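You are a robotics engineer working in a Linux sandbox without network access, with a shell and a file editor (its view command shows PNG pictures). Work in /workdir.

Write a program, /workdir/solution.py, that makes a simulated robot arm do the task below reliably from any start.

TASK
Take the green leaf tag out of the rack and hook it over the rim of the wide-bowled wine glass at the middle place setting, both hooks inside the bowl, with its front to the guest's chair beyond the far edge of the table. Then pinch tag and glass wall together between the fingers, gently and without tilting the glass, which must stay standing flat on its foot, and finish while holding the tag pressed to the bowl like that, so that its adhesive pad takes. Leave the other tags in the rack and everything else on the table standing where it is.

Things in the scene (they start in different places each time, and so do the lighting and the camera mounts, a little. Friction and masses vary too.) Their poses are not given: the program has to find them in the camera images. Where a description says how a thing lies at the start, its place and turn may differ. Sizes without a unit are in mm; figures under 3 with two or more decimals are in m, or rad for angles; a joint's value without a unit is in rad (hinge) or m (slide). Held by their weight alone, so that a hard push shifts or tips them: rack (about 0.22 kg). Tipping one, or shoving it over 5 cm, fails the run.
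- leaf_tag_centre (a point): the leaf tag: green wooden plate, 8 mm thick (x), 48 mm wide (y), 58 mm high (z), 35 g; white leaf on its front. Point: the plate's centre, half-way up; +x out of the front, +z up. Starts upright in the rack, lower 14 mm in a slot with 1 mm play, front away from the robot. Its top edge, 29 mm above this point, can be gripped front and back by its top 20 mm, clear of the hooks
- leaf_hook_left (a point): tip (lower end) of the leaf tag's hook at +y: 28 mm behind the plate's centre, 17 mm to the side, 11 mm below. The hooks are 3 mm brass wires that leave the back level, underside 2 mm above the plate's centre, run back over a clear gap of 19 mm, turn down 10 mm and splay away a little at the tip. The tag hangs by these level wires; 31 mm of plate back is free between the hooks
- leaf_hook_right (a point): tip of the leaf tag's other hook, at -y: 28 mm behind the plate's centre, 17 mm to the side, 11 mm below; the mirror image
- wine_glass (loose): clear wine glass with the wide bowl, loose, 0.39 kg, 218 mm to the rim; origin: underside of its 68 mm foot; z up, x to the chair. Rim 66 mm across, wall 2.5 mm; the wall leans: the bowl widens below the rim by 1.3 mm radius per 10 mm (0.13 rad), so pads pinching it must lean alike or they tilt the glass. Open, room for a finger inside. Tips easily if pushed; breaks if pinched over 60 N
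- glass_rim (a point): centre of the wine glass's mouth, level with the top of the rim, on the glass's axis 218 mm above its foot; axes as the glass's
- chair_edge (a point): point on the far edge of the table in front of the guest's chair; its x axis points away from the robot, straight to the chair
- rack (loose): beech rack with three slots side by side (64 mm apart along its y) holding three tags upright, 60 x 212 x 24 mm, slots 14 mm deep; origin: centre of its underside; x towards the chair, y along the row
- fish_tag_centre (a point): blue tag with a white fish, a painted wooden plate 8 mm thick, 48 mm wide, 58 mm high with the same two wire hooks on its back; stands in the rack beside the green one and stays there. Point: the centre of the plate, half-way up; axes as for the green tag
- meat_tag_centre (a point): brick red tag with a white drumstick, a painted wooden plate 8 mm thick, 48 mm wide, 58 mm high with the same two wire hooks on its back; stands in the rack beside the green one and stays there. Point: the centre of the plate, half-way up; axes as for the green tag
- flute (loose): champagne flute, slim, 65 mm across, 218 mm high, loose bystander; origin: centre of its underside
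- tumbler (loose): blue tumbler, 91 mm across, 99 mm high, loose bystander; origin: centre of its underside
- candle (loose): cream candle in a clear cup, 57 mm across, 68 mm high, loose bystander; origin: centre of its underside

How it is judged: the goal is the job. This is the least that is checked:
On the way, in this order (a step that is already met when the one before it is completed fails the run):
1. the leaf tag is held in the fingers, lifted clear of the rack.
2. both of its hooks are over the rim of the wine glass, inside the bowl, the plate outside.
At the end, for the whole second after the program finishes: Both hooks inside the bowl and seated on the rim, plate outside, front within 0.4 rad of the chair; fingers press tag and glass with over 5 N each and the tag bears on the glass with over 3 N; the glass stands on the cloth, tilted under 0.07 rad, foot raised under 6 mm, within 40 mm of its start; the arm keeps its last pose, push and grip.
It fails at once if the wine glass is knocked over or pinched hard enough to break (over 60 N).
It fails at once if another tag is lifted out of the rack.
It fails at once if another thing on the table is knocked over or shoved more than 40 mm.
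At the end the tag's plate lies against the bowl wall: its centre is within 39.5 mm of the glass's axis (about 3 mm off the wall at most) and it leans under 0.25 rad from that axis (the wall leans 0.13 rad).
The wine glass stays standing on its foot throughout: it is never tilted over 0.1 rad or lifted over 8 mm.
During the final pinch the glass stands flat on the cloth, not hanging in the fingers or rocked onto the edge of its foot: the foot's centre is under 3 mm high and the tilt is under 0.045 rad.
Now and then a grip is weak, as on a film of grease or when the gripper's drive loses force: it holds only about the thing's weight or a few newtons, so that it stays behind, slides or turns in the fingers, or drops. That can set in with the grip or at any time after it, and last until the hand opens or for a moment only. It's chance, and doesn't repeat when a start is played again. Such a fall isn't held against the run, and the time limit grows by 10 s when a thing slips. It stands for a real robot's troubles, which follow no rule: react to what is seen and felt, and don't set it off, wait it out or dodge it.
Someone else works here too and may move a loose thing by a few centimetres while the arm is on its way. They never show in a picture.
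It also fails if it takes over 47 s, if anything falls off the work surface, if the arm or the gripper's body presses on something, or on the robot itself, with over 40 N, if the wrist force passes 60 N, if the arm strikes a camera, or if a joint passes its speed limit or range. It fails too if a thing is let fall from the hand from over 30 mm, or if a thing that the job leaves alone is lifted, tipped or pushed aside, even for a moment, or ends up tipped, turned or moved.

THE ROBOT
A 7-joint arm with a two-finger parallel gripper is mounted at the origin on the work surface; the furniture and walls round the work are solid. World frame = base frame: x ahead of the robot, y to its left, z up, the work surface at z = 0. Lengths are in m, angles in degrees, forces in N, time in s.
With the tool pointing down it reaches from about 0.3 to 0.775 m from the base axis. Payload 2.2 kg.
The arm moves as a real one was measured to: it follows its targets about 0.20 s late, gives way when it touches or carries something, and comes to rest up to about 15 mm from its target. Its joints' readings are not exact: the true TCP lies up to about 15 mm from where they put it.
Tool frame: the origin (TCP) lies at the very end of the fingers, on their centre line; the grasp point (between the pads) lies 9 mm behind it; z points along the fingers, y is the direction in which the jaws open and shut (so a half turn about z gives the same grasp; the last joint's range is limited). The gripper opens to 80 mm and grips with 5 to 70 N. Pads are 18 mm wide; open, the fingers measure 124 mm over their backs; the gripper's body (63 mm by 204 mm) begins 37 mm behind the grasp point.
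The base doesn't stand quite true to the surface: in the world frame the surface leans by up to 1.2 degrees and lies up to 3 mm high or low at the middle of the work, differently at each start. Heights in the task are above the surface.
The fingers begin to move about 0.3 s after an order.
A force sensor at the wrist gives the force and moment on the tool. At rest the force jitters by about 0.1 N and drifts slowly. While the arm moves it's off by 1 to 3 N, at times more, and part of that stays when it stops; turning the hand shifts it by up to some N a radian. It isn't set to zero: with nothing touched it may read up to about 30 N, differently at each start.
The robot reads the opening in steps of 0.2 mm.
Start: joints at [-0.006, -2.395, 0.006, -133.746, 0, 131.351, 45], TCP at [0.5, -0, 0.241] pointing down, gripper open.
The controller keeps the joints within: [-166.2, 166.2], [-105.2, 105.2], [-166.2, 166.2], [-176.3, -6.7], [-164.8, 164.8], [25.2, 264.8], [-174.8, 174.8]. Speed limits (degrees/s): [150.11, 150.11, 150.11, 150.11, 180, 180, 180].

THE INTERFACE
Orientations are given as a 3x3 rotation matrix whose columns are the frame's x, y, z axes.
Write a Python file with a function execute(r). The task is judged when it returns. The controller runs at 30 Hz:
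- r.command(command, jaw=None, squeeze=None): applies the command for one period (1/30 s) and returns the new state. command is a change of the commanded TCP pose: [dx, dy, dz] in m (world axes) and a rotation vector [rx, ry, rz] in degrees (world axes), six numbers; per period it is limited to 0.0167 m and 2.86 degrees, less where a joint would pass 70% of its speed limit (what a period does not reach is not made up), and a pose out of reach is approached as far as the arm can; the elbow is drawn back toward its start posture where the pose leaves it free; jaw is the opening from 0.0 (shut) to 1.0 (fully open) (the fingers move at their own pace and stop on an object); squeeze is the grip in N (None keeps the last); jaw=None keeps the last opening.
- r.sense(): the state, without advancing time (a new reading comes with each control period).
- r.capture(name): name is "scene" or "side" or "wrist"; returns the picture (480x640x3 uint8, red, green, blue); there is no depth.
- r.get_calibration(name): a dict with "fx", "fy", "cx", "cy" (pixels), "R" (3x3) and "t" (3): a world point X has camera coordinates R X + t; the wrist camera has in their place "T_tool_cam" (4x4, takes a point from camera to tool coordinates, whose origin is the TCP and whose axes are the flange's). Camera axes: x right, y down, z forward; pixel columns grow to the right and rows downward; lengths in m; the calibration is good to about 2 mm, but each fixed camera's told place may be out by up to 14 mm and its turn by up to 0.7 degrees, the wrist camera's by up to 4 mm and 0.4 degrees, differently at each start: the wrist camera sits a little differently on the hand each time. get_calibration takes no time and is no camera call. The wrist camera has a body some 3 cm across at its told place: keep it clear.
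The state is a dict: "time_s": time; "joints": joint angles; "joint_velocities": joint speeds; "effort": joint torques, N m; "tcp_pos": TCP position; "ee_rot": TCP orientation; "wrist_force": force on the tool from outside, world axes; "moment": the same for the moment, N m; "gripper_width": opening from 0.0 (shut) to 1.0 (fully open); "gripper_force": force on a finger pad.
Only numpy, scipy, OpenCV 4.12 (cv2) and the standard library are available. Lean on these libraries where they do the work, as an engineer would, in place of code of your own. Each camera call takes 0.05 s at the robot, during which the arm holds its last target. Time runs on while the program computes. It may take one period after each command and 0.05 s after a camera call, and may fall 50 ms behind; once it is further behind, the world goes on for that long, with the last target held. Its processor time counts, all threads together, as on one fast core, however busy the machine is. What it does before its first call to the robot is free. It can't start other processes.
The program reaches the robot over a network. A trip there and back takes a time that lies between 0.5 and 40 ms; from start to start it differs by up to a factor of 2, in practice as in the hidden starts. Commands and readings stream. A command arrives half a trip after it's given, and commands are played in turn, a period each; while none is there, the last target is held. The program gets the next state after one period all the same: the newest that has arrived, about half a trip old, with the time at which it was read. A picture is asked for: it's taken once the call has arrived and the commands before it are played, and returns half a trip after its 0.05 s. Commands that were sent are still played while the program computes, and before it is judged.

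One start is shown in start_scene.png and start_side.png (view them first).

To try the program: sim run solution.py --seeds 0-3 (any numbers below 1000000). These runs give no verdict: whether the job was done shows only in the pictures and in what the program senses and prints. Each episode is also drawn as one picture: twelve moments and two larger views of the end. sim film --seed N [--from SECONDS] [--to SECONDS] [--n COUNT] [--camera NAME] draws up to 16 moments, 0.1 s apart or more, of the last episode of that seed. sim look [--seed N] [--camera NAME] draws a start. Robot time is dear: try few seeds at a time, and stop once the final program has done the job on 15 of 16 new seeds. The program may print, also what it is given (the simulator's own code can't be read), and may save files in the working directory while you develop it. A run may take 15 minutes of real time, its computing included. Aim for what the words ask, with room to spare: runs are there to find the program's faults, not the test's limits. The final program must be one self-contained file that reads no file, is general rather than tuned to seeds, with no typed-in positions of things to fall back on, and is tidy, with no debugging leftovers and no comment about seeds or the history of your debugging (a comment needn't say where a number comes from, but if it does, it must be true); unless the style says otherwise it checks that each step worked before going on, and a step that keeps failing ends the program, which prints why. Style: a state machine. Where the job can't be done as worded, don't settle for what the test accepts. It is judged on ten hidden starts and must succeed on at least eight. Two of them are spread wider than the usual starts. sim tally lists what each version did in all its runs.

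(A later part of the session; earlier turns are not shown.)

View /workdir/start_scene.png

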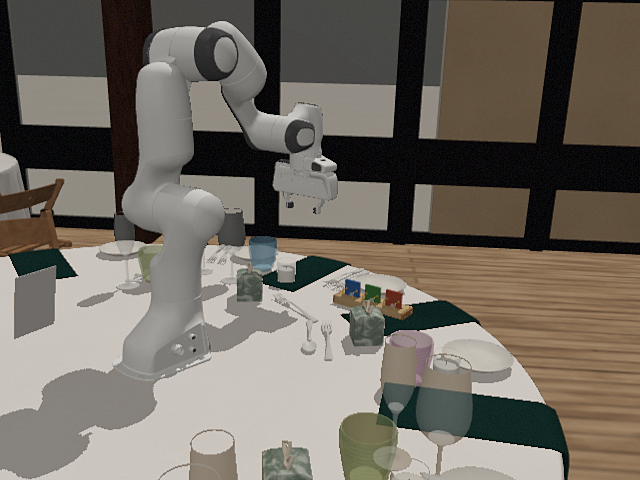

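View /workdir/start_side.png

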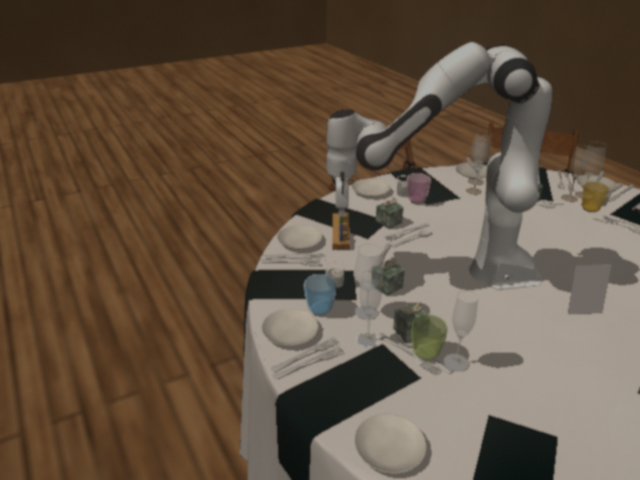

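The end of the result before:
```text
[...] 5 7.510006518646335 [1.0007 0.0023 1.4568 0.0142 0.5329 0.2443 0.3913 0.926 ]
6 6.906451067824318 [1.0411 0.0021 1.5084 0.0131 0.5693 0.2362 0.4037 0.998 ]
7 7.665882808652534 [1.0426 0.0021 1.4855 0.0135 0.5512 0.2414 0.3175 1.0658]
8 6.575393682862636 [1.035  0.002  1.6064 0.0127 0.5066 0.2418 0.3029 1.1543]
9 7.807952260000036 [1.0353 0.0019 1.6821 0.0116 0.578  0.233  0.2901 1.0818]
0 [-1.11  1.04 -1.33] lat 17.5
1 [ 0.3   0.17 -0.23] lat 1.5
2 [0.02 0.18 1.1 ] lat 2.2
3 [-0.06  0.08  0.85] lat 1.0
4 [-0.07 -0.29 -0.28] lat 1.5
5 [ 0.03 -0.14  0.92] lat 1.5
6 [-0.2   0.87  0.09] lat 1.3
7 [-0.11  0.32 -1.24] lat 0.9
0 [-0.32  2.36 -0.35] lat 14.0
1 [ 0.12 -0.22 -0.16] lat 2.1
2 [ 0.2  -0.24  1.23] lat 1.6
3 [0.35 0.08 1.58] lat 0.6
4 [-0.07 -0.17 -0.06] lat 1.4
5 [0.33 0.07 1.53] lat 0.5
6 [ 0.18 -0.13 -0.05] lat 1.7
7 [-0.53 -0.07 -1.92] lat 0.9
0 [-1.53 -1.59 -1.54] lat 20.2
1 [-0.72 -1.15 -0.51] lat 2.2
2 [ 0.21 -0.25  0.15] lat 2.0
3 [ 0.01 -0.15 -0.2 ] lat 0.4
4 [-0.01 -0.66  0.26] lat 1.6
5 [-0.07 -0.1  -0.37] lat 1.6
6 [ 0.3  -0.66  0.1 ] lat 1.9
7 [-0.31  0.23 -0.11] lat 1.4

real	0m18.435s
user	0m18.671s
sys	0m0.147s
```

```bash
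cd /workdir; cat >> dev/pads.py <<'E'
o=[]
for i in (10,11,16,12,28,33):
    k,im,w=ims[i];I=cv2.resize(((im[320:480,40:540,::-1]/255.)**.55*255).astype('uint8'),None,fx=2,fy=2,interpolation=cv2.INTER_CUBIC)
    for p in pts(g,w,D[k])[0]: cv2.circle(I,tuple(((p-[40,320]+.25)*2).round().astype(int).tolist()),1,(0,0,255),-1)
    o.append(I)
cv2.imwrite('a.png',np.hstack([np.vstack(o[:3]),np.vstack(o[3:])]))
E
python3 dev/pads.py >/dev/null; python3 -c "
import cv2,numpy as np,pickle
cal,sh,log=pickle.load(open(f'data/sv.pkl','rb'))
a=sh[6]['wrist'];b=sh[7]['wrist']
for n,p in dict(green=a[280,460],green2=a[220,440],nap=a[320,300],wood=a[200,390],finger=a[420,220],gift=a[420,600],top=b[330,302]).items():print(n,p)
z=lambda im,x,y:cv2.resize(((im[y:y+200,x:x+160,::-1]/255)**.7*255).astype('u1'),None,fx=4,fy=4,interpolation=cv2.INTER_CUBIC)
cv2.imwrite('b.png',np.hstack([z(a,380,150),z(a,380,0),z(b,240,180)]))
"
```

View /workdir/a.png

View /workdir/b.png

```text
green [22 56 24]
green2 [18 46 21]
nap [ 9 38 33]
wood [98 74 50]
finger [35 37 40]
gift [50 58 48]
top [20 57 23]
```

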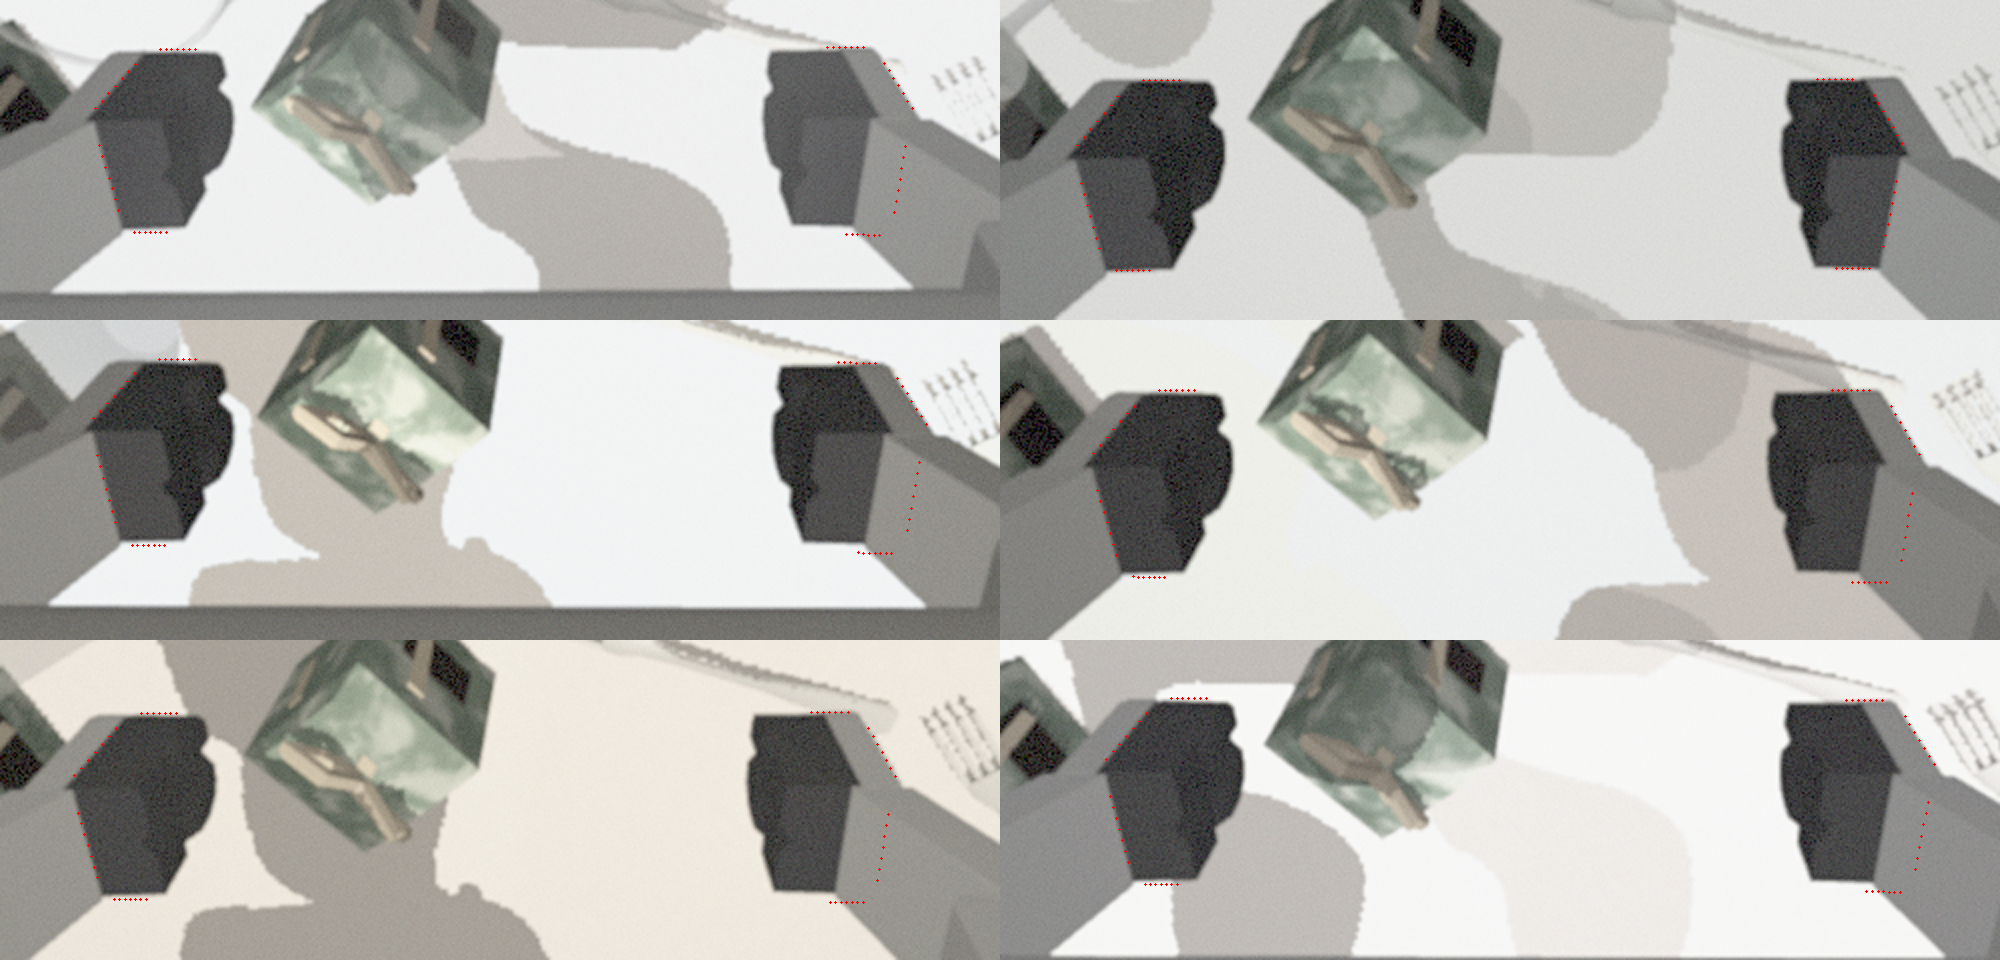

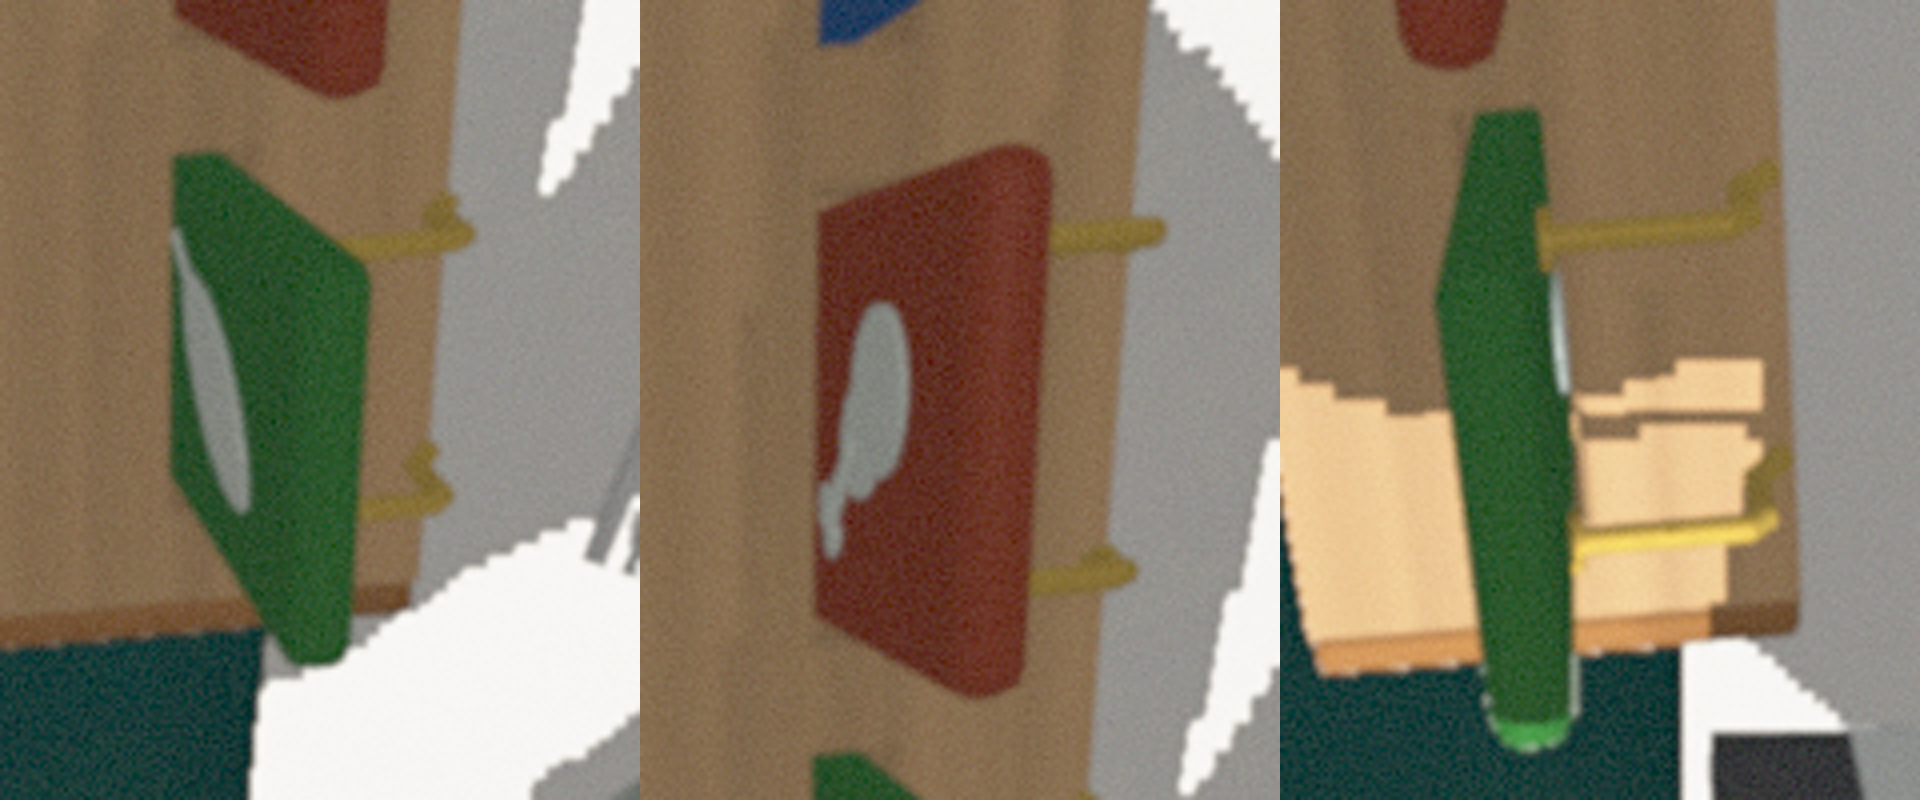

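```bash
cd /workdir; cat > dev/p1.py <<'E'
"""Hang the green leaf tag on the wine glass and press it to the bowl.

A state machine (Job) drives a friction-compensated arm (Arm). All poses come from
the wrist camera, whose mount is first refined on the finger pads, and each one is
measured again from close by just before it is used. Units: m, rad, N, s.
"""
import itertools
from collections import Counter, namedtuple

import cv2
import numpy as np
from scipy.optimize import least_squares
from scipy.spatial.transform import Rotation

cv2.setNumThreads(1)

DT = 1 / 30
MM = 1e-3
X, Y, Z = np.eye(3)

# Tag frame: x out of the front, z up, origin at the centre of the plate.
TAG_HALF = np.array([4, 24, 29]) * MM
TAG_ROUNDING = 3 * MM
TAG_SLOT_DEPTH = 14 * MM
TAG_HEIGHT_IN_RACK = 39 * MM
HOOK_SIDE = 17 * MM
HOOK_UNDERSIDE = 2 * MM

RIM_HEIGHT = 218 * MM
RIM_RADIUS = 33 * MM
WALL = 2.5 * MM
WALL_LEAN = 0.13
MOUTH_RADIUS = 31.6 * MM   # inner edge of the rim as it shows in the pictures

JAW_SPAN = 80 * MM
PAD_HALF_WIDTH = 8.5 * MM

Pose = namedtuple("Pose", "p R")


def rotation(vector):
    return Rotation.from_rotvec(vector).as_matrix()


def rotvec(matrix):
    return Rotation.from_matrix(matrix).as_rotvec()


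def compose(a, b):
    return Pose(a.p + a.R @ b.p, a.R @ b.R)


def inverse(a):
    return Pose(-a.R.T @ a.p, a.R.T)


def shifted(pose, offset):
    """The pose moved by an offset given in its own axes."""
    return Pose(pose.p + pose.R @ offset, pose.R)


def nudged(pose, change):
    """The pose moved and turned by a 6-vector given in its own axes."""
    return compose(pose, Pose(change[:3], rotation(change[3:])))


def difference(a, b):
    """The 6-vector, in world axes, that takes pose b to pose a."""
    return np.r_[a.p - b.p, rotvec(a.R @ b.R.T)]


# ------------------------------------------------------------------ pictures

class View:
    """A picture together with the camera that took it."""

    def __init__(self, image, calibration, tool, mount):
        self.image = image
        self.tool = tool
        self.camera = compose(tool, mount)
        self.K = np.array([[calibration["fx"], 0, calibration["cx"]],
                           [0, calibration["fy"], calibration["cy"]], [0, 0, 1]])

    def project(self, points, camera=None):
        camera = camera or self.camera
        h = (points - camera.p) @ camera.R @ self.K.T
        return h[..., :2] / np.maximum(h[..., 2:], 1e-3)

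    def on_level(self, pixels, height):
        """Where the rays through the pixels meet a level plane."""
        rays = np.insert(pixels, 2, 1, axis=-1) @ np.linalg.inv(self.K).T @ self.camera.R.T
        return self.camera.p + rays * (height - self.camera.p[2]) / rays[..., 2:]


def sample(image, pixels):
    return cv2.remap(image, pixels.astype(np.float32), None, cv2.INTER_LINEAR,
                     borderMode=cv2.BORDER_REPLICATE)


def edge_points(signal, points, normals, reach=3.0):
    """Sub-pixel places, near the points, where the signal steps down along the normals."""
    steps = np.linspace(-reach, reach, 13)
    profile = sample(signal, points[:, None] + steps[:, None] * normals[:, None])
    high, low = profile[:, :2].mean(1), profile[:, -2:].mean(1)
    contrast = high - low
    inside = np.clip((profile - low[:, None]) / np.maximum(contrast, 1e-6)[:, None], 0, 1)
    offset = (inside.mean(1) - 0.5) * len(steps) * (steps[1] - steps[0])
    return points + offset[:, None] * normals, contrast


# Straight edges of a black pad that the wrist camera sees, in tool axes, with y
# counted outwards from the gripping face. Fitted to pictures of the fingers.
PAD_EDGES = np.array([
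    [[8.4, 1.0, -2.3], [8.4, 9.0, -2.3]],
    [[8.4, 9.0, -2.3], [8.4, 9.0, -17.0]],
    [[8.4, 7.65, -17.0], [-8.4, 7.65, -17.0]],
    [[-8.4, 7.65, -17.0], [-8.4, 1.0, -17.0]]]) * MM


def pad_outline(view, camera, opening):
    """Pixels along both pads' edges, with their outward normals."""
    along = np.linspace(0.2, 0.8, 7)[:, None]
    points, normals = [], []
    for side in (-1, 1):
        ends = view.project((PAD_EDGES + Y * opening / 2) * [1, side, 1], camera)
        run = ends[:, 1] - ends[:, 0]
        normal = side * run[:, ::-1] * [1, -1] / np.linalg.norm(run, axis=1, keepdims=True)
        points.append((ends[:, :1] + along * run[:, None]).reshape(-1, 2))
        normals.append(np.repeat(normal, len(along), axis=0))
    return np.vstack(points), np.vstack(normals)


def fit_mount(image, calibration, told, opening):
    """The camera's pose on the hand, refined on the pads; None if they are not found."""
    view = View(image, calibration, Pose(np.zeros(3), np.eye(3)), told)
    dark = -cv2.GaussianBlur(image.astype(np.float32).mean(2), (0, 0), 0.7)
    log_light = np.log(15 - dark)
    shifts = np.array(list(itertools.product(np.arange(-26, 27, 1.5), repeat=2)))
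    trials = []
    for depth in np.arange(-6, 11, 1.5) * MM:
        camera = shifted(told, depth * Z)
        points, normals = pad_outline(view, camera, opening)
        inner, outer = (sample(log_light, shifts[:, None] + points + k * normals) for k in (-2.5, 2.5))
        score = (np.minimum(outer - inner, 0.4) - 0.3 * inner).mean(1)
        scale = (-camera.p @ camera.R[:, 2]) / calibration["fx"]
        trials.append((score.max(), np.r_[-shifts[score.argmax()] * scale, depth, 0, 0, 0]))
    change = max(trials, key=lambda trial: trial[0])[1]
    spread = np.array([4 * MM] * 3 + [0.003] * 3)
    for reach in (5.0, 3.0, 3.0):
        points, normals = pad_outline(view, nudged(told, change), opening)
        seen, contrast = edge_points(dark, points, normals, reach)

        def residuals(c):
            miss = ((pad_outline(view, nudged(told, c), opening)[0] - seen) * normals).sum(1)
            return np.r_[miss * (contrast > 6) / 0.4, c / spread]

        fit = least_squares(residuals, change, x_scale=spread, loss="soft_l1", max_nfev=8)
        change = fit.x
    agreeing = (np.abs(fit.fun[:-6]) < 2.5) & (contrast > 6)
    return nudged(told, change) if agreeing.mean() > 0.7 else None


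# ------------------------------------------------------------------- the tag

def plate_points():
    """Points whose convex hull is the rounded plate."""
    directions = np.array([d for d in itertools.product((0, 0.5, 1), repeat=3) if max(d) == 1])
    corner = TAG_HALF - TAG_ROUNDING + TAG_ROUNDING * directions / np.linalg.norm(directions, axis=1)[:, None]
    return np.vstack([corner * signs for signs in itertools.product((-1, 1), repeat=3)])


PLATE = plate_points()
PLATE_ABOVE_SLOT = np.vstack(
    [PLATE[PLATE[:, 2] > 0]]
    + [TAG_HALF * [sx, sy, -1] + TAG_SLOT_DEPTH * Z for sx in (-1, 1) for sy in (-1, 1)])


def green_outlines(view, min_area=80):
    """Sub-pixel outlines of the patches of the tag's green, largest first."""
    red, green, blue = cv2.split(cv2.GaussianBlur(view.image.astype(np.float32), (0, 0), 0.9))
    greenness = green - np.maximum(red, blue)
    mask = ((greenness > 0.3 * green) & (greenness > 8)).astype(np.uint8)
    contours = cv2.findContours(mask, cv2.RETR_EXTERNAL, cv2.CHAIN_APPROX_NONE)[0]
    outlines = []
    for contour in sorted(contours, key=cv2.contourArea, reverse=True):
        if cv2.contourArea(contour) < min_area:
            break
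        points = contour[:, 0].astype(float)
        run = np.roll(points, -3, axis=0) - np.roll(points, 3, axis=0)
        normals = run[:, ::-1] * [-1, 1] / np.maximum(np.linalg.norm(run, axis=1), 1e-6)[:, None]
        points, contrast = edge_points(greenness, points, normals)
        in_frame = np.all((points > 3) & (points < np.array(mask.shape[::-1]) - 4), axis=1)
        points = points[in_frame & (contrast > 8)]
        if len(points) >= 20:
            outlines.append(points[::1 + len(points) // 200])
    return outlines


def hull_distance(points, cloud):
    """Signed distance in pixels from the points to the convex hull of the cloud."""
    hull = cloud[cv2.convexHull(cloud.astype(np.float32), returnPoints=False)[:, 0]]
    run = np.roll(hull, -1, axis=0) - hull
    normals = run[:, ::-1] * [1, -1] / np.maximum(np.linalg.norm(run, axis=1), 1e-9)[:, None]
    return (points @ normals.T - (hull * normals).sum(1)).max(1)


def fit_tag(sightings, guess, spread, shape=PLATE):
    """Fit the plate's silhouette to (view, outline) pairs.

    spread says how far the pose may be from the guess, in the tag's axes. Returns the
    pose and the least share, over the views, of outline points on the silhouette.
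    """
    def misses(change):
        pose = nudged(guess, change * spread)
        cloud = pose.p + shape @ pose.R.T
        return [hull_distance(outline, view.project(cloud)) for view, outline in sightings]

    def residuals(change, tolerance):
        miss = np.concatenate(misses(change)) / tolerance
        return np.r_[0.5 * np.sign(miss) * np.sqrt(np.log1p(miss ** 2)), change]

    change = np.zeros(6)
    for tolerance in (6.0, 2.0, 0.8):
        change = least_squares(residuals, change, args=(tolerance,), max_nfev=10, ftol=1e-3).x
    return nudged(guess, change * spread), min(np.mean(np.abs(m) < 1.5) for m in misses(change))


def outline_near(view, pose, margin):
    """All green outline points within a margin, in pixels, of the plate at the pose."""
    cloud = view.project(pose.p + PLATE @ pose.R.T)
    near = [o for o in green_outlines(view) if np.median(hull_distance(o, cloud)) < margin]
    return np.vstack(near) if near else None


def find_standing_tag(view):
    """The tag standing in the rack, anywhere in the picture, and its outline; or None."""
    spread = np.array([0.03, 0.03, 0.008, 0.01, 0.01, 0.5])
    for outline in green_outlines(view)[:2]:
        middle = view.on_level((outline.min(0) + outline.max(0)) / 2, TAG_HEIGHT_IN_RACK + 7 * MM)
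        guess = Pose(np.r_[middle[:2], TAG_HEIGHT_IN_RACK], np.eye(3))
        pose, share = fit_tag([(view, outline)], guess, spread, PLATE_ABOVE_SLOT)
        if share > 0.65 and abs(pose.p[2] - TAG_HEIGHT_IN_RACK) < 0.025:
            return pose, outline
    return None


# ----------------------------------------------------------------- the glass

Rim = namedtuple("Rim", "centre quality")


def rim_candidates(view, around, span, count):
    """Centres of the best rim-sized circles within span of a point at about rim height."""
    half = int(span / MM) + 40
    corner = around - [half * MM, half * MM, 0]
    to_image = view.K @ view.camera.R.T @ np.c_[X * MM, Y * MM, corner - view.camera.p]
    light = cv2.GaussianBlur(np.sqrt(view.image.astype(np.float32).mean(2) + 10), (0, 0), 0.8)
    level = cv2.warpPerspective(light, to_image, (2 * half, 2 * half),
                                flags=cv2.WARP_INVERSE_MAP | cv2.INTER_LINEAR)
    gx, gy = cv2.Sobel(level, -1, 1, 0) / 8, cv2.Sobel(level, -1, 0, 1) / 8
    # Edge direction as a doubled angle, saturated so that faint edges count fully.
    power = gx ** 2 + gy ** 2 + 0.05 ** 2
    cos2, sin2 = (gx ** 2 - gy ** 2) / power, 2 * gx * gy / power
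    y, x = np.mgrid[-40:41, -40:41].astype(np.float32)
    angle = np.arctan2(y, x)
    radii = np.arange(30.0, 35.1, 1.25)
    scores = []
    for radius in radii:
        ring = np.exp(-0.5 * (np.hypot(x, y) - radius) ** 2)
        ring /= ring.sum()
        scores.append(cv2.filter2D(cos2, -1, ring * np.cos(2 * angle))
                      + cv2.filter2D(sin2, -1, ring * np.sin(2 * angle)))
    scores = np.array(scores)[:, 40:-40, 40:-40]
    best = scores.max(0)
    centres = []
    for _ in range(count):
        row, column = np.unravel_index(best.argmax(), best.shape)
        point = corner + np.array([column + 40, row + 40, 0]) * MM
        scale = (MOUTH_RADIUS + 0.7 * MM) / (radii[scores[:, row, column].argmax()] * MM)
        centres.append(view.camera.p + scale * (point - view.camera.p))
        cv2.circle(best, (int(column), int(row)), 8, -1, -1)
    return centres


def fit_rim(view, guess, reach=3 * MM, height_spread=1.0):
    """Fit a level circle to the inner edge of the rim, within reach of the guess.

    The quality is the share of the unhidden circle along which that edge is seen.
    """
    step = 0.2 * MM
    angles = np.linspace(0, 2 * np.pi, 120, endpoint=False)
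    spokes = np.c_[np.cos(angles), np.sin(angles), 0 * angles]
    offsets = np.arange(-reach - 3 * MM, reach + 3 * MM, step)
    light = cv2.GaussianBlur(np.sqrt(view.image.astype(np.float32) + 10), (0, 0), 0.7)
    pixel = np.linalg.norm(guess - view.camera.p) / view.K[0, 0]
    finger_row = view.project(view.tool.p + view.tool.R @ (PAD_EDGES[0, 0]))[1] - 5

    def inner_edges(centre):
        """Edge strength by spoke and radius, less that of any edge just inside."""
        fine = np.add.outer(angles, np.linspace(-0.02, 0.02, 5)).ravel()
        rays = np.c_[np.cos(fine), np.sin(fine), 0 * fine]
        pixels = view.project(centre + rays[:, None] * (MOUTH_RADIUS + offsets)[:, None])
        polar = sample(light, pixels).reshape(len(angles), 5, len(offsets), 3).mean(1)
        slope = np.abs(np.gradient(polar.mean(2), axis=1)) * pixel / step
        slope = cv2.GaussianBlur(slope, (5, 1), 1.0)
        inward = np.max([np.roll(slope, k, axis=1) for k in range(6, 12)], axis=0)
        strength = np.maximum(slope - 0.6 * inward, 0)
        middle = pixels[2::5, len(offsets) // 2]
        visible = np.all((middle > 4) & (middle < [view.image.shape[1] - 5, finger_row]), axis=1)
        return slope, strength ** 2 / (strength ** 2 + 0.04 ** 2) * visible[:, None], visible

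    def moved(centre, dx, dy, dr):
        """The centre of the true-sized circle that looks like a shifted, widened one."""
        return view.camera.p + (centre + [dx, dy, 0] - view.camera.p) * MOUTH_RADIUS / (MOUTH_RADIUS + dr)

    _, strength, visible = inner_edges(guess)
    if visible.mean() < 0.3:
        return Rim(guess, 0.0)
    grid = np.arange(-reach, reach + step, 2 * step)
    trials = np.array(list(itertools.product(grid, grid, grid[np.abs(grid) < 2.1 * MM])))
    basis = np.c_[spokes[:, :2], np.ones(len(angles))]
    bins = np.clip(np.rint((trials @ basis.T - offsets[0]) / step).astype(int), 0, len(offsets) - 1)
    centre = moved(guess, *trials[strength[np.arange(len(angles)), bins].sum(1).argmax()])
    window = np.abs(offsets) < 0.9 * MM
    for _ in range(3):
        slope, strength, visible = inner_edges(centre)
        peak = np.flatnonzero(window)[slope[:, window].argmax(1)]
        miss, weight = offsets[peak], strength[np.arange(len(angles)), peak]
        change = np.zeros(3)
        for _ in range(4):
            w = np.sqrt(weight / (1 + ((miss - basis @ change) / (0.25 * MM)) ** 2))
            change = np.linalg.lstsq(basis * w[:, None], miss * w, rcond=None)[0]
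        centre = moved(centre, *change)
    on_circle = (np.abs(miss - basis @ change) < 0.4 * MM) & (weight > 0.3)
    return Rim(centre, on_circle.sum() / max(visible.sum(), 0.3 * len(angles)))
E
cat > dev/t1.py <<'E'
import sys,pickle,time;sys.path.insert(0,'dev')
from p1 import *
np.set_printoptions(precision=1,suppress=True,linewidth=200)
cal,sh,_=pickle.load(open('data/sv.pkl','rb'));c=cal['wrist'];T=c['T_tool_cam'];told=Pose(T[:3,3],T[:3,:3])
o=[]
for l in open('looks.txt'):
    t=time.time();m=fit_mount(cv2.imread(l.split()[-1])[:,:,::-1],c,told,.08);d=difference(m,told)*[1e3,1e3,1e3,57,57,57] if m else None;o.append(d)
print(np.array(o).T,np.mean(o,0),np.std(o,0),time.time()-t)
for f in('sv','ex_0','ex_1'):
  cal,sh,_=pickle.load(open(f'data/{f}.pkl','rb'));m=fit_mount(sh[0]['wrist'],c,told,.08);print(f,difference(m,told)*[1e3,1e3,1e3,57,57,57])
  for i,s in enumerate(sh):
    v=View(s['wrist'],c,Pose(s['s']['tcp_pos'],s['s']['ee_rot']),m);t=time.time();r=find_standing_tag(v)
    print(i,v.tool.p*1e3,'tag',r and (r[0].p*1e3,np.degrees(rotvec(r[0].R))),round(time.time()-t,2))
    if v.tool.p[2]>.24:
      t=time.time();cs=rim_candidates(v,np.array([.48,.15,.218]),.16,5);t1=time.time();rs=sorted([fit_rim(v,x) for x in cs],key=lambda r:-r.quality)
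      print('    rim',*[f'{r.centre*1e3} {r.quality:.2f}' for r in rs[:4]],round(t1-t,2),round(time.time()-t1,2))
E
OMP_NUM_THREADS=1 python3 dev/t1.py
```

```text
[[-0.8 -2.9 -0.5 -0.3  0.7 -0.2  2.2  2.8 -1.8 -0.1  1.4 -1.4  1.4 -2.7  1.8  0.9 -0.7 -1.5  1.4  0.3 -3.   1.5  2.5 -0.2]
 [-0.9 -1.8 -2.1  0.4  0.4 -2.1  1.5 -0.8 -1.  -2.5 -1.9  2.6  0.3 -0.1 -1.2  1.  -1.1 -0.4 -0.8 -1.2  2.   1.1 -0.2 -2.6]
 [-0.9  0.3  5.1  3.1  3.1  3.3  0.5  1.1  4.6  4.   3.1  4.6  4.5  4.6  5.1  2.4  3.7  3.1  1.1  5.4  0.7  2.7  3.5  0.8]
 [-0.3 -0.1 -0.2 -0.2 -0.  -0.  -0.3  0.3 -0.3  0.  -0.2 -0.2  0.1  0.   0.  -0.1 -0.3  0.  -0.1 -0.1 -0.3 -0.4 -0.1  0. ]
 [ 0.   0.   0.   0.   0.   0.   0.   0.1  0.  -0.   0.   0.1  0.1  0.   0.  -0.   0.   0.   0.   0.   0.   0.   0.  -0. ]
 [-0.1 -0.3 -0.1 -0.1 -0.5 -0.2 -0.1 -0.1 -0.3 -0.3 -0.2 -0.2 -0.2 -0.5 -0.3 -0.5 -0.1 -0.1  0.  -0.4 -0.1 -0.2 -0.3 -0.1]] [ 0.  -0.5  2.9 -0.1  0.  -0.2] [1.7 1.4 1.7 0.2 0.  0.1] 0.05901026725769043
sv [ 1.7 -2.3  3.6 -0.3  0.  -0. ]
0 [499.8   0.  240.8] tag (array([470.3, -37.4,  38.3]), array([-0. , -0.4,  2.4])) 0.02
    rim [467.9  18.7 206.1] 0.56 [570.1  23.4 215.3] 0.31 [567.3  10.9 225.4] 0.28 [566.5  40.9 223.7] 0.28 0.11 0.07
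1 [520.   94.5 397.1] tag (array([473.4, -44.8,  37.5]), array([-0. , -0.3,  1.8])) 0.02
    rim [492.6 220.9 195.8] 0.74 [408.6 160.1 217.3] 0.74 [626.4 180.1 246.7] 0.40 [625.7 202.8 207.1] 0.36 0.12 0.08
2 [447.  165.1 328. ] tag None 0.01
    rim [524.8 178.7 243.9] 0.37 [450.8 215.  198. ] 0.33 [534.2 177.1 237.8] 0.30 [537.7 184.7 207.2] 0.26 0.12 0.08
3 [438.9 171.8 281.3] tag None 0.01
    rim [510.7 175.8 236.2] 0.58 [510.  173.9 230.4] 0.40 [536.  194.1 209.6] 0.29 [505.6 177.5 238.1] 0.27 0.13 0.09
4 [446.4 172.2 248.7] tag None 0.01
    rim [512.5 176.9 219.8] 0.81 [515.  176.5 208.8] 0.60 [500.9 175.8 232.1] 0.29 [521.2 175.5 213.2] 0.20 0.12 0.07
5 [450.9 160.4 248.1] tag None 0.01
    rim [514.2 167.7 217.8] 0.83 [516.8 167.4 206.5] 0.64 [529.9 171.9 203.7] 0.19 [595.9 228.3 209.1] 0.00 0.12 0.06
6 [539.5 -26.3 129.8] tag None 0.02
7 [471.6 -19.7  99.6] tag (array([472.3, -25.1,  42.1]), array([-0.1, -1. ,  4.2])) 0.02
ex_0 [ 1.7 -2.3  3.6 -0.3  0.  -0. ]
0 [499.8   0.  240.8] tag (array([470.3, -37.4,  38.3]), array([-0. , -0.4,  2.4])) 0.02
    rim [467.9  18.7 206.1] 0.56 [570.1  23.4 215.3] 0.31 [567.3  10.9 225.4] 0.28 [566.5  40.9 223.7] 0.28 0.12 0.06
1 [480.   -0.  396.4] tag (array([471.3, -46.7,  31.2]), array([-0.1,  0.1,  3.1])) 0.01
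    rim [481.4 196.8 192.6] 0.71 [401.5 163.9 204.7] 0.38 [492.4 155.4 244.4] 0.33 [407.2 173.5 196.8] 0.30 0.12 0.07
2 [458.  164.9 395.6] tag (array([476.7, -46. ,  39.6]), array([ 0. , -0.3,  1.1])) 0.01
    rim [477.7 242.  193.7] 0.78 [412.  159.4 222.4] 0.78 [348.  318.  200.1] 0.47 [486.6 216.6 178.5] 0.45 0.12 0.07
3 [497.2 198.3 395.5] tag None 0.0
    rim [414.4 160.1 224. ] 0.76 [469.8 229.6 201.6] 0.62 [335.8 313.8 193.2] 0.58 [580.5 209.9 186.1] 0.35 0.11 0.07
4 [498.7 199.5 297.1] tag None 0.0
    rim [411.6 164.  223.5] 0.79 [555.2 187.9 241.4] 0.38 [584.1 214.8 203. ] 0.35 [565.3 194.4 230.1] 0.32 0.12 0.07
5 [501.4 152.6 266. ] tag None 0.0
    rim [555.  162.5 227.4] 0.79 [556.1 161.6 217.6] 0.72 [406.8 166.5 217.9] 0.67 [418.1 182.  210.8] 0.40 0.12 0.07
6 [496.1 -97.2 267. ] tag (array([471. , -38. ,  38.8]), array([-0. ,  0.1,  5.2])) 0.02
    rim [479.1 -11.  218.8] 0.00 [548.3  -0.8 223.9] 0.00 [529.1 -17.  223.9] 0.00 [549.8  -0.5 228.6] 0.00 0.11 0.02
7 [ 496.7 -100.6  157.1] tag (array([469.5, -26.7,  35.3]), array([-0. ,  0.3,  5.2])) 0.01
ex_1 [ 1.2  1.8  3.  -0.3  0.  -0.1]
0 [499.8   0.  240.8] tag None 0.02
    rim [502.3  27.9 219.6] 0.40 [469.3  15.1 200.8] 0.33 [485.2  37.6 206.1] 0.27 [525.   52.9 225.6] 0.21 0.12 0.06
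1 [480.   -0.  396.4] tag None 0.02
    rim [491.  185.6 188.8] 0.59 [496.4 167.  196.1] 0.43 [517.3  67.  212.9] 0.33 [406.6 171.5 195.5] 0.30 0.12 0.05
2 [458.  164.9 395.5] tag None 0.0
    rim [507.5  96.2 223.6] 0.81 [488.5 229.8 192.9] 0.71 [492.  223.5 192.8] 0.56 [346.9 320.1 193.3] 0.55 0.12 0.06
3 [497.2 198.3 395.5] tag None 0.0
    rim [509.   97.8 222.6] 0.98 [478.1 224.2 191.2] 0.72 [336.6 313.1 193.8] 0.58 [479.8 217.5 186.2] 0.23 0.12 0.07
4 [498.7 199.5 297.1] tag None 0.0
    rim [554.1 191.4 241.1] 0.89 [474.  199.  217.9] 0.46 [557.3 198.5 225.6] 0.36 [557.7 201.3 210.3] 0.33 0.11 0.06
5 [501.4 152.6 266. ] tag None 0.0
    rim [553.2 164.2 222.8] 0.82 [505.9 103.2 222.9] 0.70 [502.7  96.  203.9] 0.42 [559.  183.8 197.4] 0.36 0.11 0.07
6 [496.1 -97.2 267.1] tag None 0.0
    rim [484.   -4.5 213.4] 0.00 [551.3  -6.  228.7] 0.00 [482.1 -15.2 228.7] 0.00 [477.5  -8.8 228.7] 0.00 0.12 0.02
7 [ 496.8 -100.6  157.1] tag None 0.0
```

```bash
cd /workdir; sed -i 's/-2\.3\]/-4.3]/g; s/-17\.0\]/-19.0]/g; s/np.arange(-6, 11, 1.5)/np.arange(-7.5, 9, 1.5)/' dev/p1.py; cat > dev/t2.py <<'E'
import sys,pickle,time;sys.path.insert(0,'dev')
from p1 import *
np.set_printoptions(precision=1,suppress=True,linewidth=200)
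def load(f,i):
  cal,sh,_=pickle.load(open(f'data/{f}.pkl','rb'));c=cal['wrist'];T=c['T_tool_cam'];told=Pose(T[:3,3],T[:3,:3]);m=fit_mount(sh[0]['wrist'],c,told,.08);s=sh[i]
  return View(s['wrist'],c,Pose(s['s']['tcp_pos'],s['s']['ee_rot']),m)
o=[]
for f,i in(('sv',6),('ex_1',1),('ex_1',0)):
  v=load(f,i);ol=green_outlines(v);print([len(x) for x in ol]);I=cv2.resize(v.image[:,:,::-1],None,fx=4,fy=4,interpolation=cv2.INTER_CUBIC)
  if not ol: print(v.image[178:186,545]);continue
  outline=ol[0];middle = v.on_level((outline.min(0) + outline.max(0)) / 2, .046)
  pose,share=fit_tag([(v,outline)],Pose(np.r_[middle[:2],.039],np.eye(3)),np.array([0.03, 0.03, 0.008, 0.01, 0.01, 0.5]),PLATE_ABOVE_SLOT);print(pose.p*1e3,share)
  for p in outline:cv2.circle(I,tuple((p*4+1.5).astype(int).tolist()),1,(0,0,255),-1)
  cv2.polylines(I,[cv2.convexHull((v.project(pose.p+PLATE_ABOVE_SLOT@pose.R.T)*4+1.5).astype('i4'))],True,(255,255,0))
  x,y=np.clip(outline.mean(0)*4-320,0,[1920,1280]).astype(int);o.append(I[y:y+640,x:x+640])
cv2.imwrite('a.png',np.hstack(o))
for i in (2,3,4,5):
  v=load('sv',i)
  for c in rim_candidates(v,np.array([.41,.16,.218]),.04,3):r=fit_rim(v,c);print(i,c*1e3,r.centre*1e3,r.quality)
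E
OMP_NUM_THREADS=1 python3 dev/t2.py
```

View /workdir/a.png

```text
[186]
[469.7 -32.1  41. ] 0.5161290322580645
[85]
[ 467.3 -283.7   38.1] 0.4
[35]
[ 462.3 -259.1   39.1] 0.4
2 [449.5 207.4 202.7] [450.9 201.  219. ] 0.25833333333333336
2 [417.1 145.7 219.2] [417.6 144.5 216.6] 0.36666666666666664
2 [373.1 203.1 202.7] [374.  202.6 204.9] 0.35833333333333334
3 [408.5 168.7 224.6] [409.1 166.4 227.6] 0.7666666666666667
3 [413.5 149.8 206.3] [413.2 149.2 206.2] 0.4
3 [388.2 182.5 218.9] [384.8 188.1 211.6] 0.27472527472527475
4 [387.2 190.8 208.8] [387.2 190.6 208.6] 0.41379310344827586
4 [409.4 170.7 227.2] [410.  169.1 229. ] 0.7246376811594203
4 [393.7 182.2 208.8] [393.1 182.6 203.4] 0.1643835616438356
5 [395.7 173.4 208.9] [396.9 172.  211.5] 0.2
5 [409.6 166.1 227.1] [410.  165.3 228. ] 0.8305084745762712
5 [370.1 169.8 214. ] [369.3 170.7 212.7] 0.25925925925925924
```

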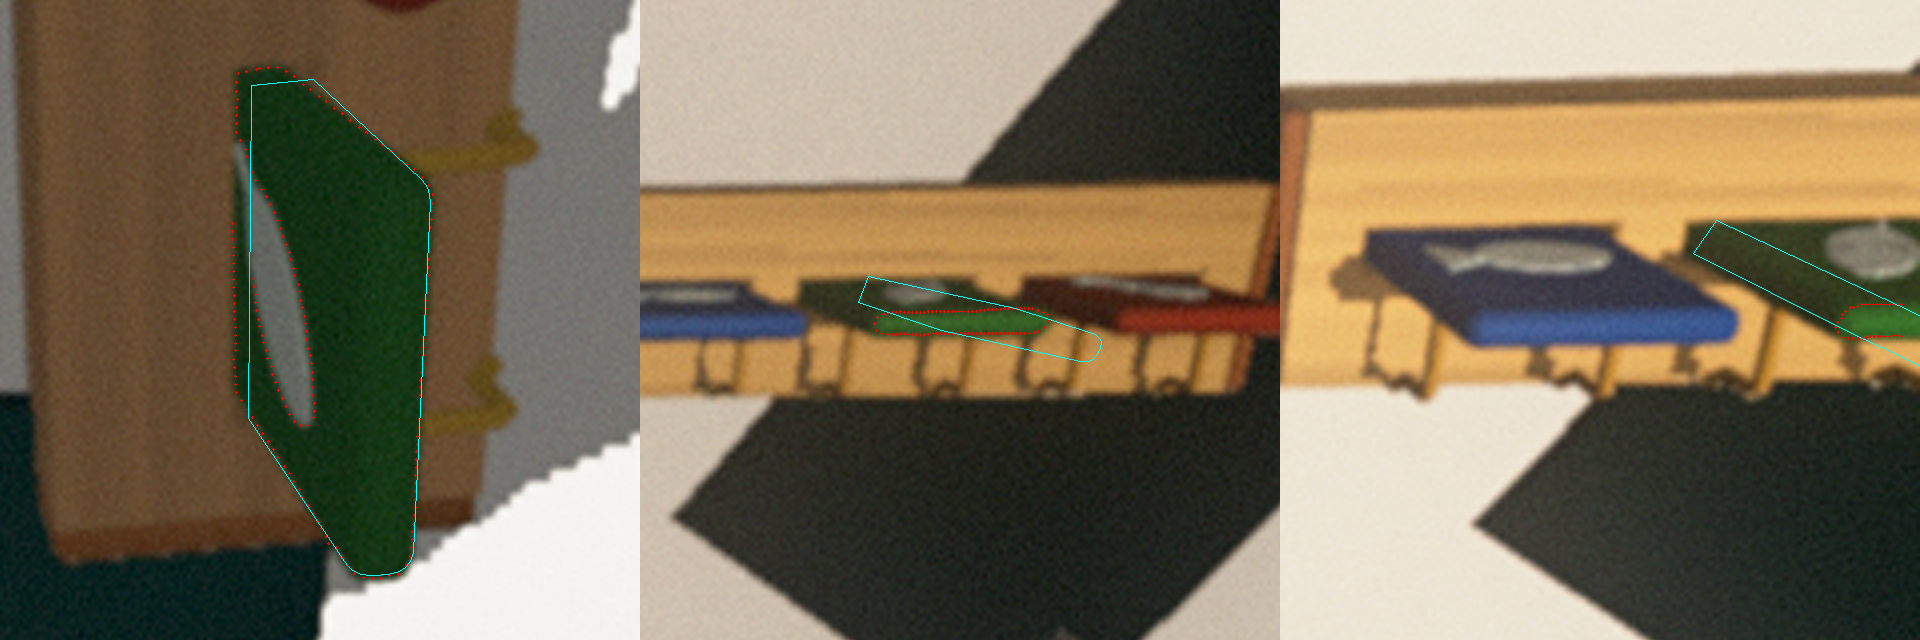

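```bash
cd /workdir; python3 - <<'E'
s=open('dev/p1.py').read()
a=s.index('def green_outlines');b=s.index('def hull_distance')
s=s[:a]+'''def green_outlines(view, purity, min_area=60):
    """Sub-pixel convex outlines of the patches of the tag's green, largest first.

    A patch reaches as far as the colour is purer than purity, from a clearly green core.
    """
    colour = cv2.GaussianBlur(view.image.astype(np.float32), (0, 0), 1.0)
    red, green, blue = cv2.split(colour / view.white)
    greenness = green - (red + blue) / 2 - 0.7 * np.abs(red - blue)
    core = (greenness > 0.33 * green) & (greenness > 12)
    mask = ((greenness > purity * green) & (greenness > 5)).astype(np.uint8)
    mask = cv2.morphologyEx(mask, cv2.MORPH_OPEN, np.ones((3, 3), np.uint8))
    count, labels = cv2.connectedComponents(mask)
    cores = np.bincount(labels[core & (mask > 0)], minlength=count)
    mask = (cores >= min_area)[labels].astype(np.uint8)
    contours = cv2.findContours(mask, cv2.RETR_EXTERNAL, cv2.CHAIN_APPROX_NONE)[0]
    outlines = []
    for contour in sorted(contours, key=cv2.contourArea, reverse=True):
        points = contour[:, 0].astype(float)
        run = np.roll(points, -3, axis=0) - np.roll(points, 3, axis=0)
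        normals = run[:, ::-1] * [-1, 1] / np.maximum(np.linalg.norm(run, axis=1), 1e-6)[:, None]
        convex = hull_distance(points, points) > -2.5
        points, contrast = edge_points(np.maximum(greenness, -10), points, normals)
        in_frame = np.all((points > 3) & (points < np.array(mask.shape[::-1]) - 4), axis=1)
        points = points[convex & in_frame & (contrast > 5)]
        if len(points) >= 20:
            outlines.append(points[::1 + len(points) // 200])
    return outlines


'''+s[b:]
s=s.replace('''        self.tool = tool
''','''        pixels = image[::8, ::8].reshape(-1, 3).astype(np.float32)
        pale = pixels[(pixels.min(1) > 0.7 * pixels.max(1)) & (pixels.min(1) > 90) & (pixels.max(1) < 250)]
        self.white = np.median(pale / pale[:, 1:2], axis=0) if len(pale) else np.float32(1)
        self.tool = tool
''')
a=s.index('def fit_tag');b=s.index('# ----------------------------------------------------------------- the glass')
s=s[:a]+'''def fit_tag(view, outline, guess, spread, shape):
    """Fit the plate's silhouette to an outline.

    spread says how far the pose may be from the guess, in the tag's own axes.
    """
    def silhouette(change):
        pose = nudged(guess, change * spread)
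        return view.project(pose.p + shape @ pose.R.T)

    def residuals(change, tolerance):
        miss = hull_distance(outline, silhouette(change)) / tolerance
        return np.r_[0.5 * np.sign(miss) * np.sqrt(np.log1p(miss ** 2)), change]

    change = np.zeros(6)
    for tolerance in (6.0, 2.0, 0.8):
        change = least_squares(residuals, change, args=(tolerance,), max_nfev=10, ftol=1e-3).x
    cloud = silhouette(change)
    matched = outline[np.abs(hull_distance(outline, cloud)) < 1.5]
    hull = cv2.convexHull(cloud.astype(np.float32))
    spanned = cv2.contourArea(cv2.convexHull(matched.astype(np.float32))) if len(matched) > 2 else 0
    quality = min(len(matched) / len(outline), spanned / cv2.contourArea(hull))
    return Tag(nudged(guess, change * spread), quality)


def best_of(fits):
    """The first fit that is clearly good, or else the best; None if there is none."""
    best = None
    for fit in fits:
        if best is None or fit.quality > best.quality:
            best = fit
        if best.quality > 0.9:
            break
    return best


def find_tag_near(view, guess, spread, shape=PLATE, margin=25):
    """The tag, looked for within a margin of pixels of its silhouette at the guess."""
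    cloud = view.project(guess.p + shape @ guess.R.T)

    def fits():
        for purity in PURITIES:
            near = [o for o in green_outlines(view, purity) if np.median(hull_distance(o, cloud)) < margin]
            if near:
                yield fit_tag(view, np.vstack(near), guess, spread, shape)

    return best_of(fits())


def find_standing_tag(view, heading=np.eye(3)):
    """The tag standing in the rack, looked for in the whole picture."""
    spread = np.array([0.03, 0.03, 0.01, 0.015, 0.03, 0.4])

    def fits():
        for purity in PURITIES:
            for outline in green_outlines(view, purity)[:2]:
                middle = view.on_level((outline.min(0) + outline.max(0)) / 2, TAG_HEIGHT_IN_RACK + 7 * MM)
                guess = Pose(np.r_[middle[:2], TAG_HEIGHT_IN_RACK], heading)
                yield fit_tag(view, outline, guess, spread, PLATE_ABOVE_SLOT)

    return best_of(fits())


'''+s[b:]
s=s.replace("PLATE = plate_points()",'Tag = namedtuple("Tag", "pose quality")\nPURITIES = (0.22, 0.11, 0.33)\nPLATE = plate_points()')
s=s.replace('''    light = cv2.GaussianBlur(np.sqrt(view.image.astype(np.float32).mean(2) + 10), (0, 0), 0.8)
    level''','''    blur = 0.45 * MM * view.K[0, 0] / np.linalg.norm(around - view.camera.p)
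    light = cv2.GaussianBlur(np.sqrt(view.image.astype(np.float32).mean(2) + 10), (0, 0), blur)
    level''').replace("0.05 ** 2","FL ** 2").replace("np.arange(30.0, 35.1, 1.25)","np.arange(29.5, 36.6, 1.0)").replace("DT = 1","FL=.03\nDT = 1")
open('dev/p1.py','w').write(s)
E
cat > dev/t3.py <<'E'
exec(open('dev/t2.py').read().split('o=[]')[0])
import p1
v0=load('sv',0);cal=pickle.load(open('data/sv.pkl','rb'))[0]['wrist'];T=cal['T_tool_cam'];told=Pose(T[:3,3],T[:3,:3])
vs=[load('sv',i) for i in(0,1,6,7)]+[load('ex_1',1)]
for l in open('looks.txt'):
  im=cv2.imread(l.split()[-1])[:,:,::-1].copy();vs.append(View(im,cal,v0.tool,fit_mount(im,cal,told,.08)))
for v in vs:
  t=time.time();r=find_standing_tag(v);print(r and(r.pose.p*1e3,np.degrees(rotvec(r.pose.R)),round(r.quality,2)),round(time.time()-t,2))
G={'sv':([.409,.163,.224],(1,2,3,4,5)),'ex_0':([.41,.163,.221],(1,2,3,4,5)),'ex_1':([.507,.099,.222],(1,2,3,5))}
for fl in(.015,.03,.05):
 p1.FL=fl;o=[]
 for f,(g,ii) in G.items():
  for i in ii:
    v=load(f,i);cs=rim_candidates(v,np.array([.46,.15,.218]),.1,12);k=[j for j,c in enumerate(cs) if np.linalg.norm((c-g)*[1,1,.5])<.014]
    o.append((k[0],round(float(fit_rim(v,cs[k[0]]).quality),2)) if k else None)
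 print(fl,o)
E
OMP_NUM_THREADS=1 python3 dev/t3.py
```

```text
(array([468.4, -38. ,  35.2]), array([-0. , -0.5,  3.1]), 1.0) 0.02
(array([471.4, -46.9,  31.9]), array([ 0. , -0.7,  2.2]), 0.98) 0.02
(array([471.3, -32.7,  42.3]), array([-0.4, -1.9,  4.3]), 0.84) 0.06
(array([472.3, -27.6,  47.3]), array([-0.4, -2.2,  3.5]), 0.88) 0.06
(array([ 467.4, -281.9,   37.4]), array([  0. ,   2.1, -11.1]), 0.37) 0.07
(array([ 467. , -181.5,   29.6]), array([ 0.3, -0.4,  0.2]), 0.88) 0.07
None 0.02
None 0.02
(array([483.1, -92.3,  28.9]), array([ 0.5, -1.2, -8.9]), 0.92) 0.02
(array([481.6, -94.7,  26.3]), array([ 0.1, -0.4,  1. ]), 0.95) 0.02
None 0.02
(array([ 445. , -167.1,   31. ]), array([  0.4,  -0.5, -14.1]), 0.92) 0.02
None 0.02
(array([464.4, -87.8,  28.5]), array([  0.2,  -1.7, -10.6]), 0.95) 0.02
(array([497.3, -94.6,  31.2]), array([ 0.3, -0.6, -8. ]), 0.86) 0.06
(array([ 484.6, -197.3,   34. ]), array([ 0.2, -0.4,  8.3]), 0.65) 0.07
(array([ 457.3, -107.1,   28. ]), array([  0.5,   0.7, -18.2]), 0.65) 0.06
(array([ 448.4, -242.8,   34.1]), array([  0.2,   3.5, -23.2]), 0.23) 0.05
(array([ 488.6, -209.7,   37.9]), array([ 0.5,  0.2, -6.2]), 0.95) 0.02
(array([ 444.4, -103.3,   30.2]), array([  0.5,  -2.8, -12.5]), 0.97) 0.02
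(array([464.4, -89.9,  27.6]), array([  0.5,  -2.1, -14.5]), 0.95) 0.02
None 0.02
(array([475.3,  -1.1,  29.7]), array([-0.9, -0.7, -8.3]), 0.99) 0.02
(array([ 460.6, -277.9,   37.2]), array([-0.1, -0.6, -3.3]), 0.25) 0.05
(array([ 492.1, -109.1,   38.4]), array([  0.2,  -1.8, -12.7]), 0.99) 0.02
(array([ 463.5, -261.6,   40.7]), array([ 0. , -1.3, -3.5]), 0.41) 0.06
(array([ 502.5, -260.9,   39.2]), array([  0. ,   0.1, -15.4]), 0.01) 0.06
None 0.02
(array([ 427. , -186.9,   31.6]), array([  0.4,  -1. , -16.9]), 0.96) 0.02
0.015 [(1, 0.81), (11, 0.71), (10, 0.77), None, None, (1, 0.39), (1, 0.78), (1, 0.73), (0, 0.74), (1, 0.64), (4, 0.59), (1, 0.85), (1, 0.98), (0, 0.7)]
0.03 [(1, 0.81), (11, 0.71), (7, 0.77), None, None, (1, 0.39), (1, 0.78), (1, 0.73), (0, 0.74), (1, 0.64), (4, 0.59), (1, 0.85), (1, 0.98), (0, 0.7)]
0.05 [(1, 0.81), (9, 0.71), (8, 0.77), None, None, (1, 0.39), (1, 0.78), (1, 0.73), (0, 0.74), (0, 0.64), (5, 0.59), (1, 0.85), (1, 0.98), (0, 0.7)]
```

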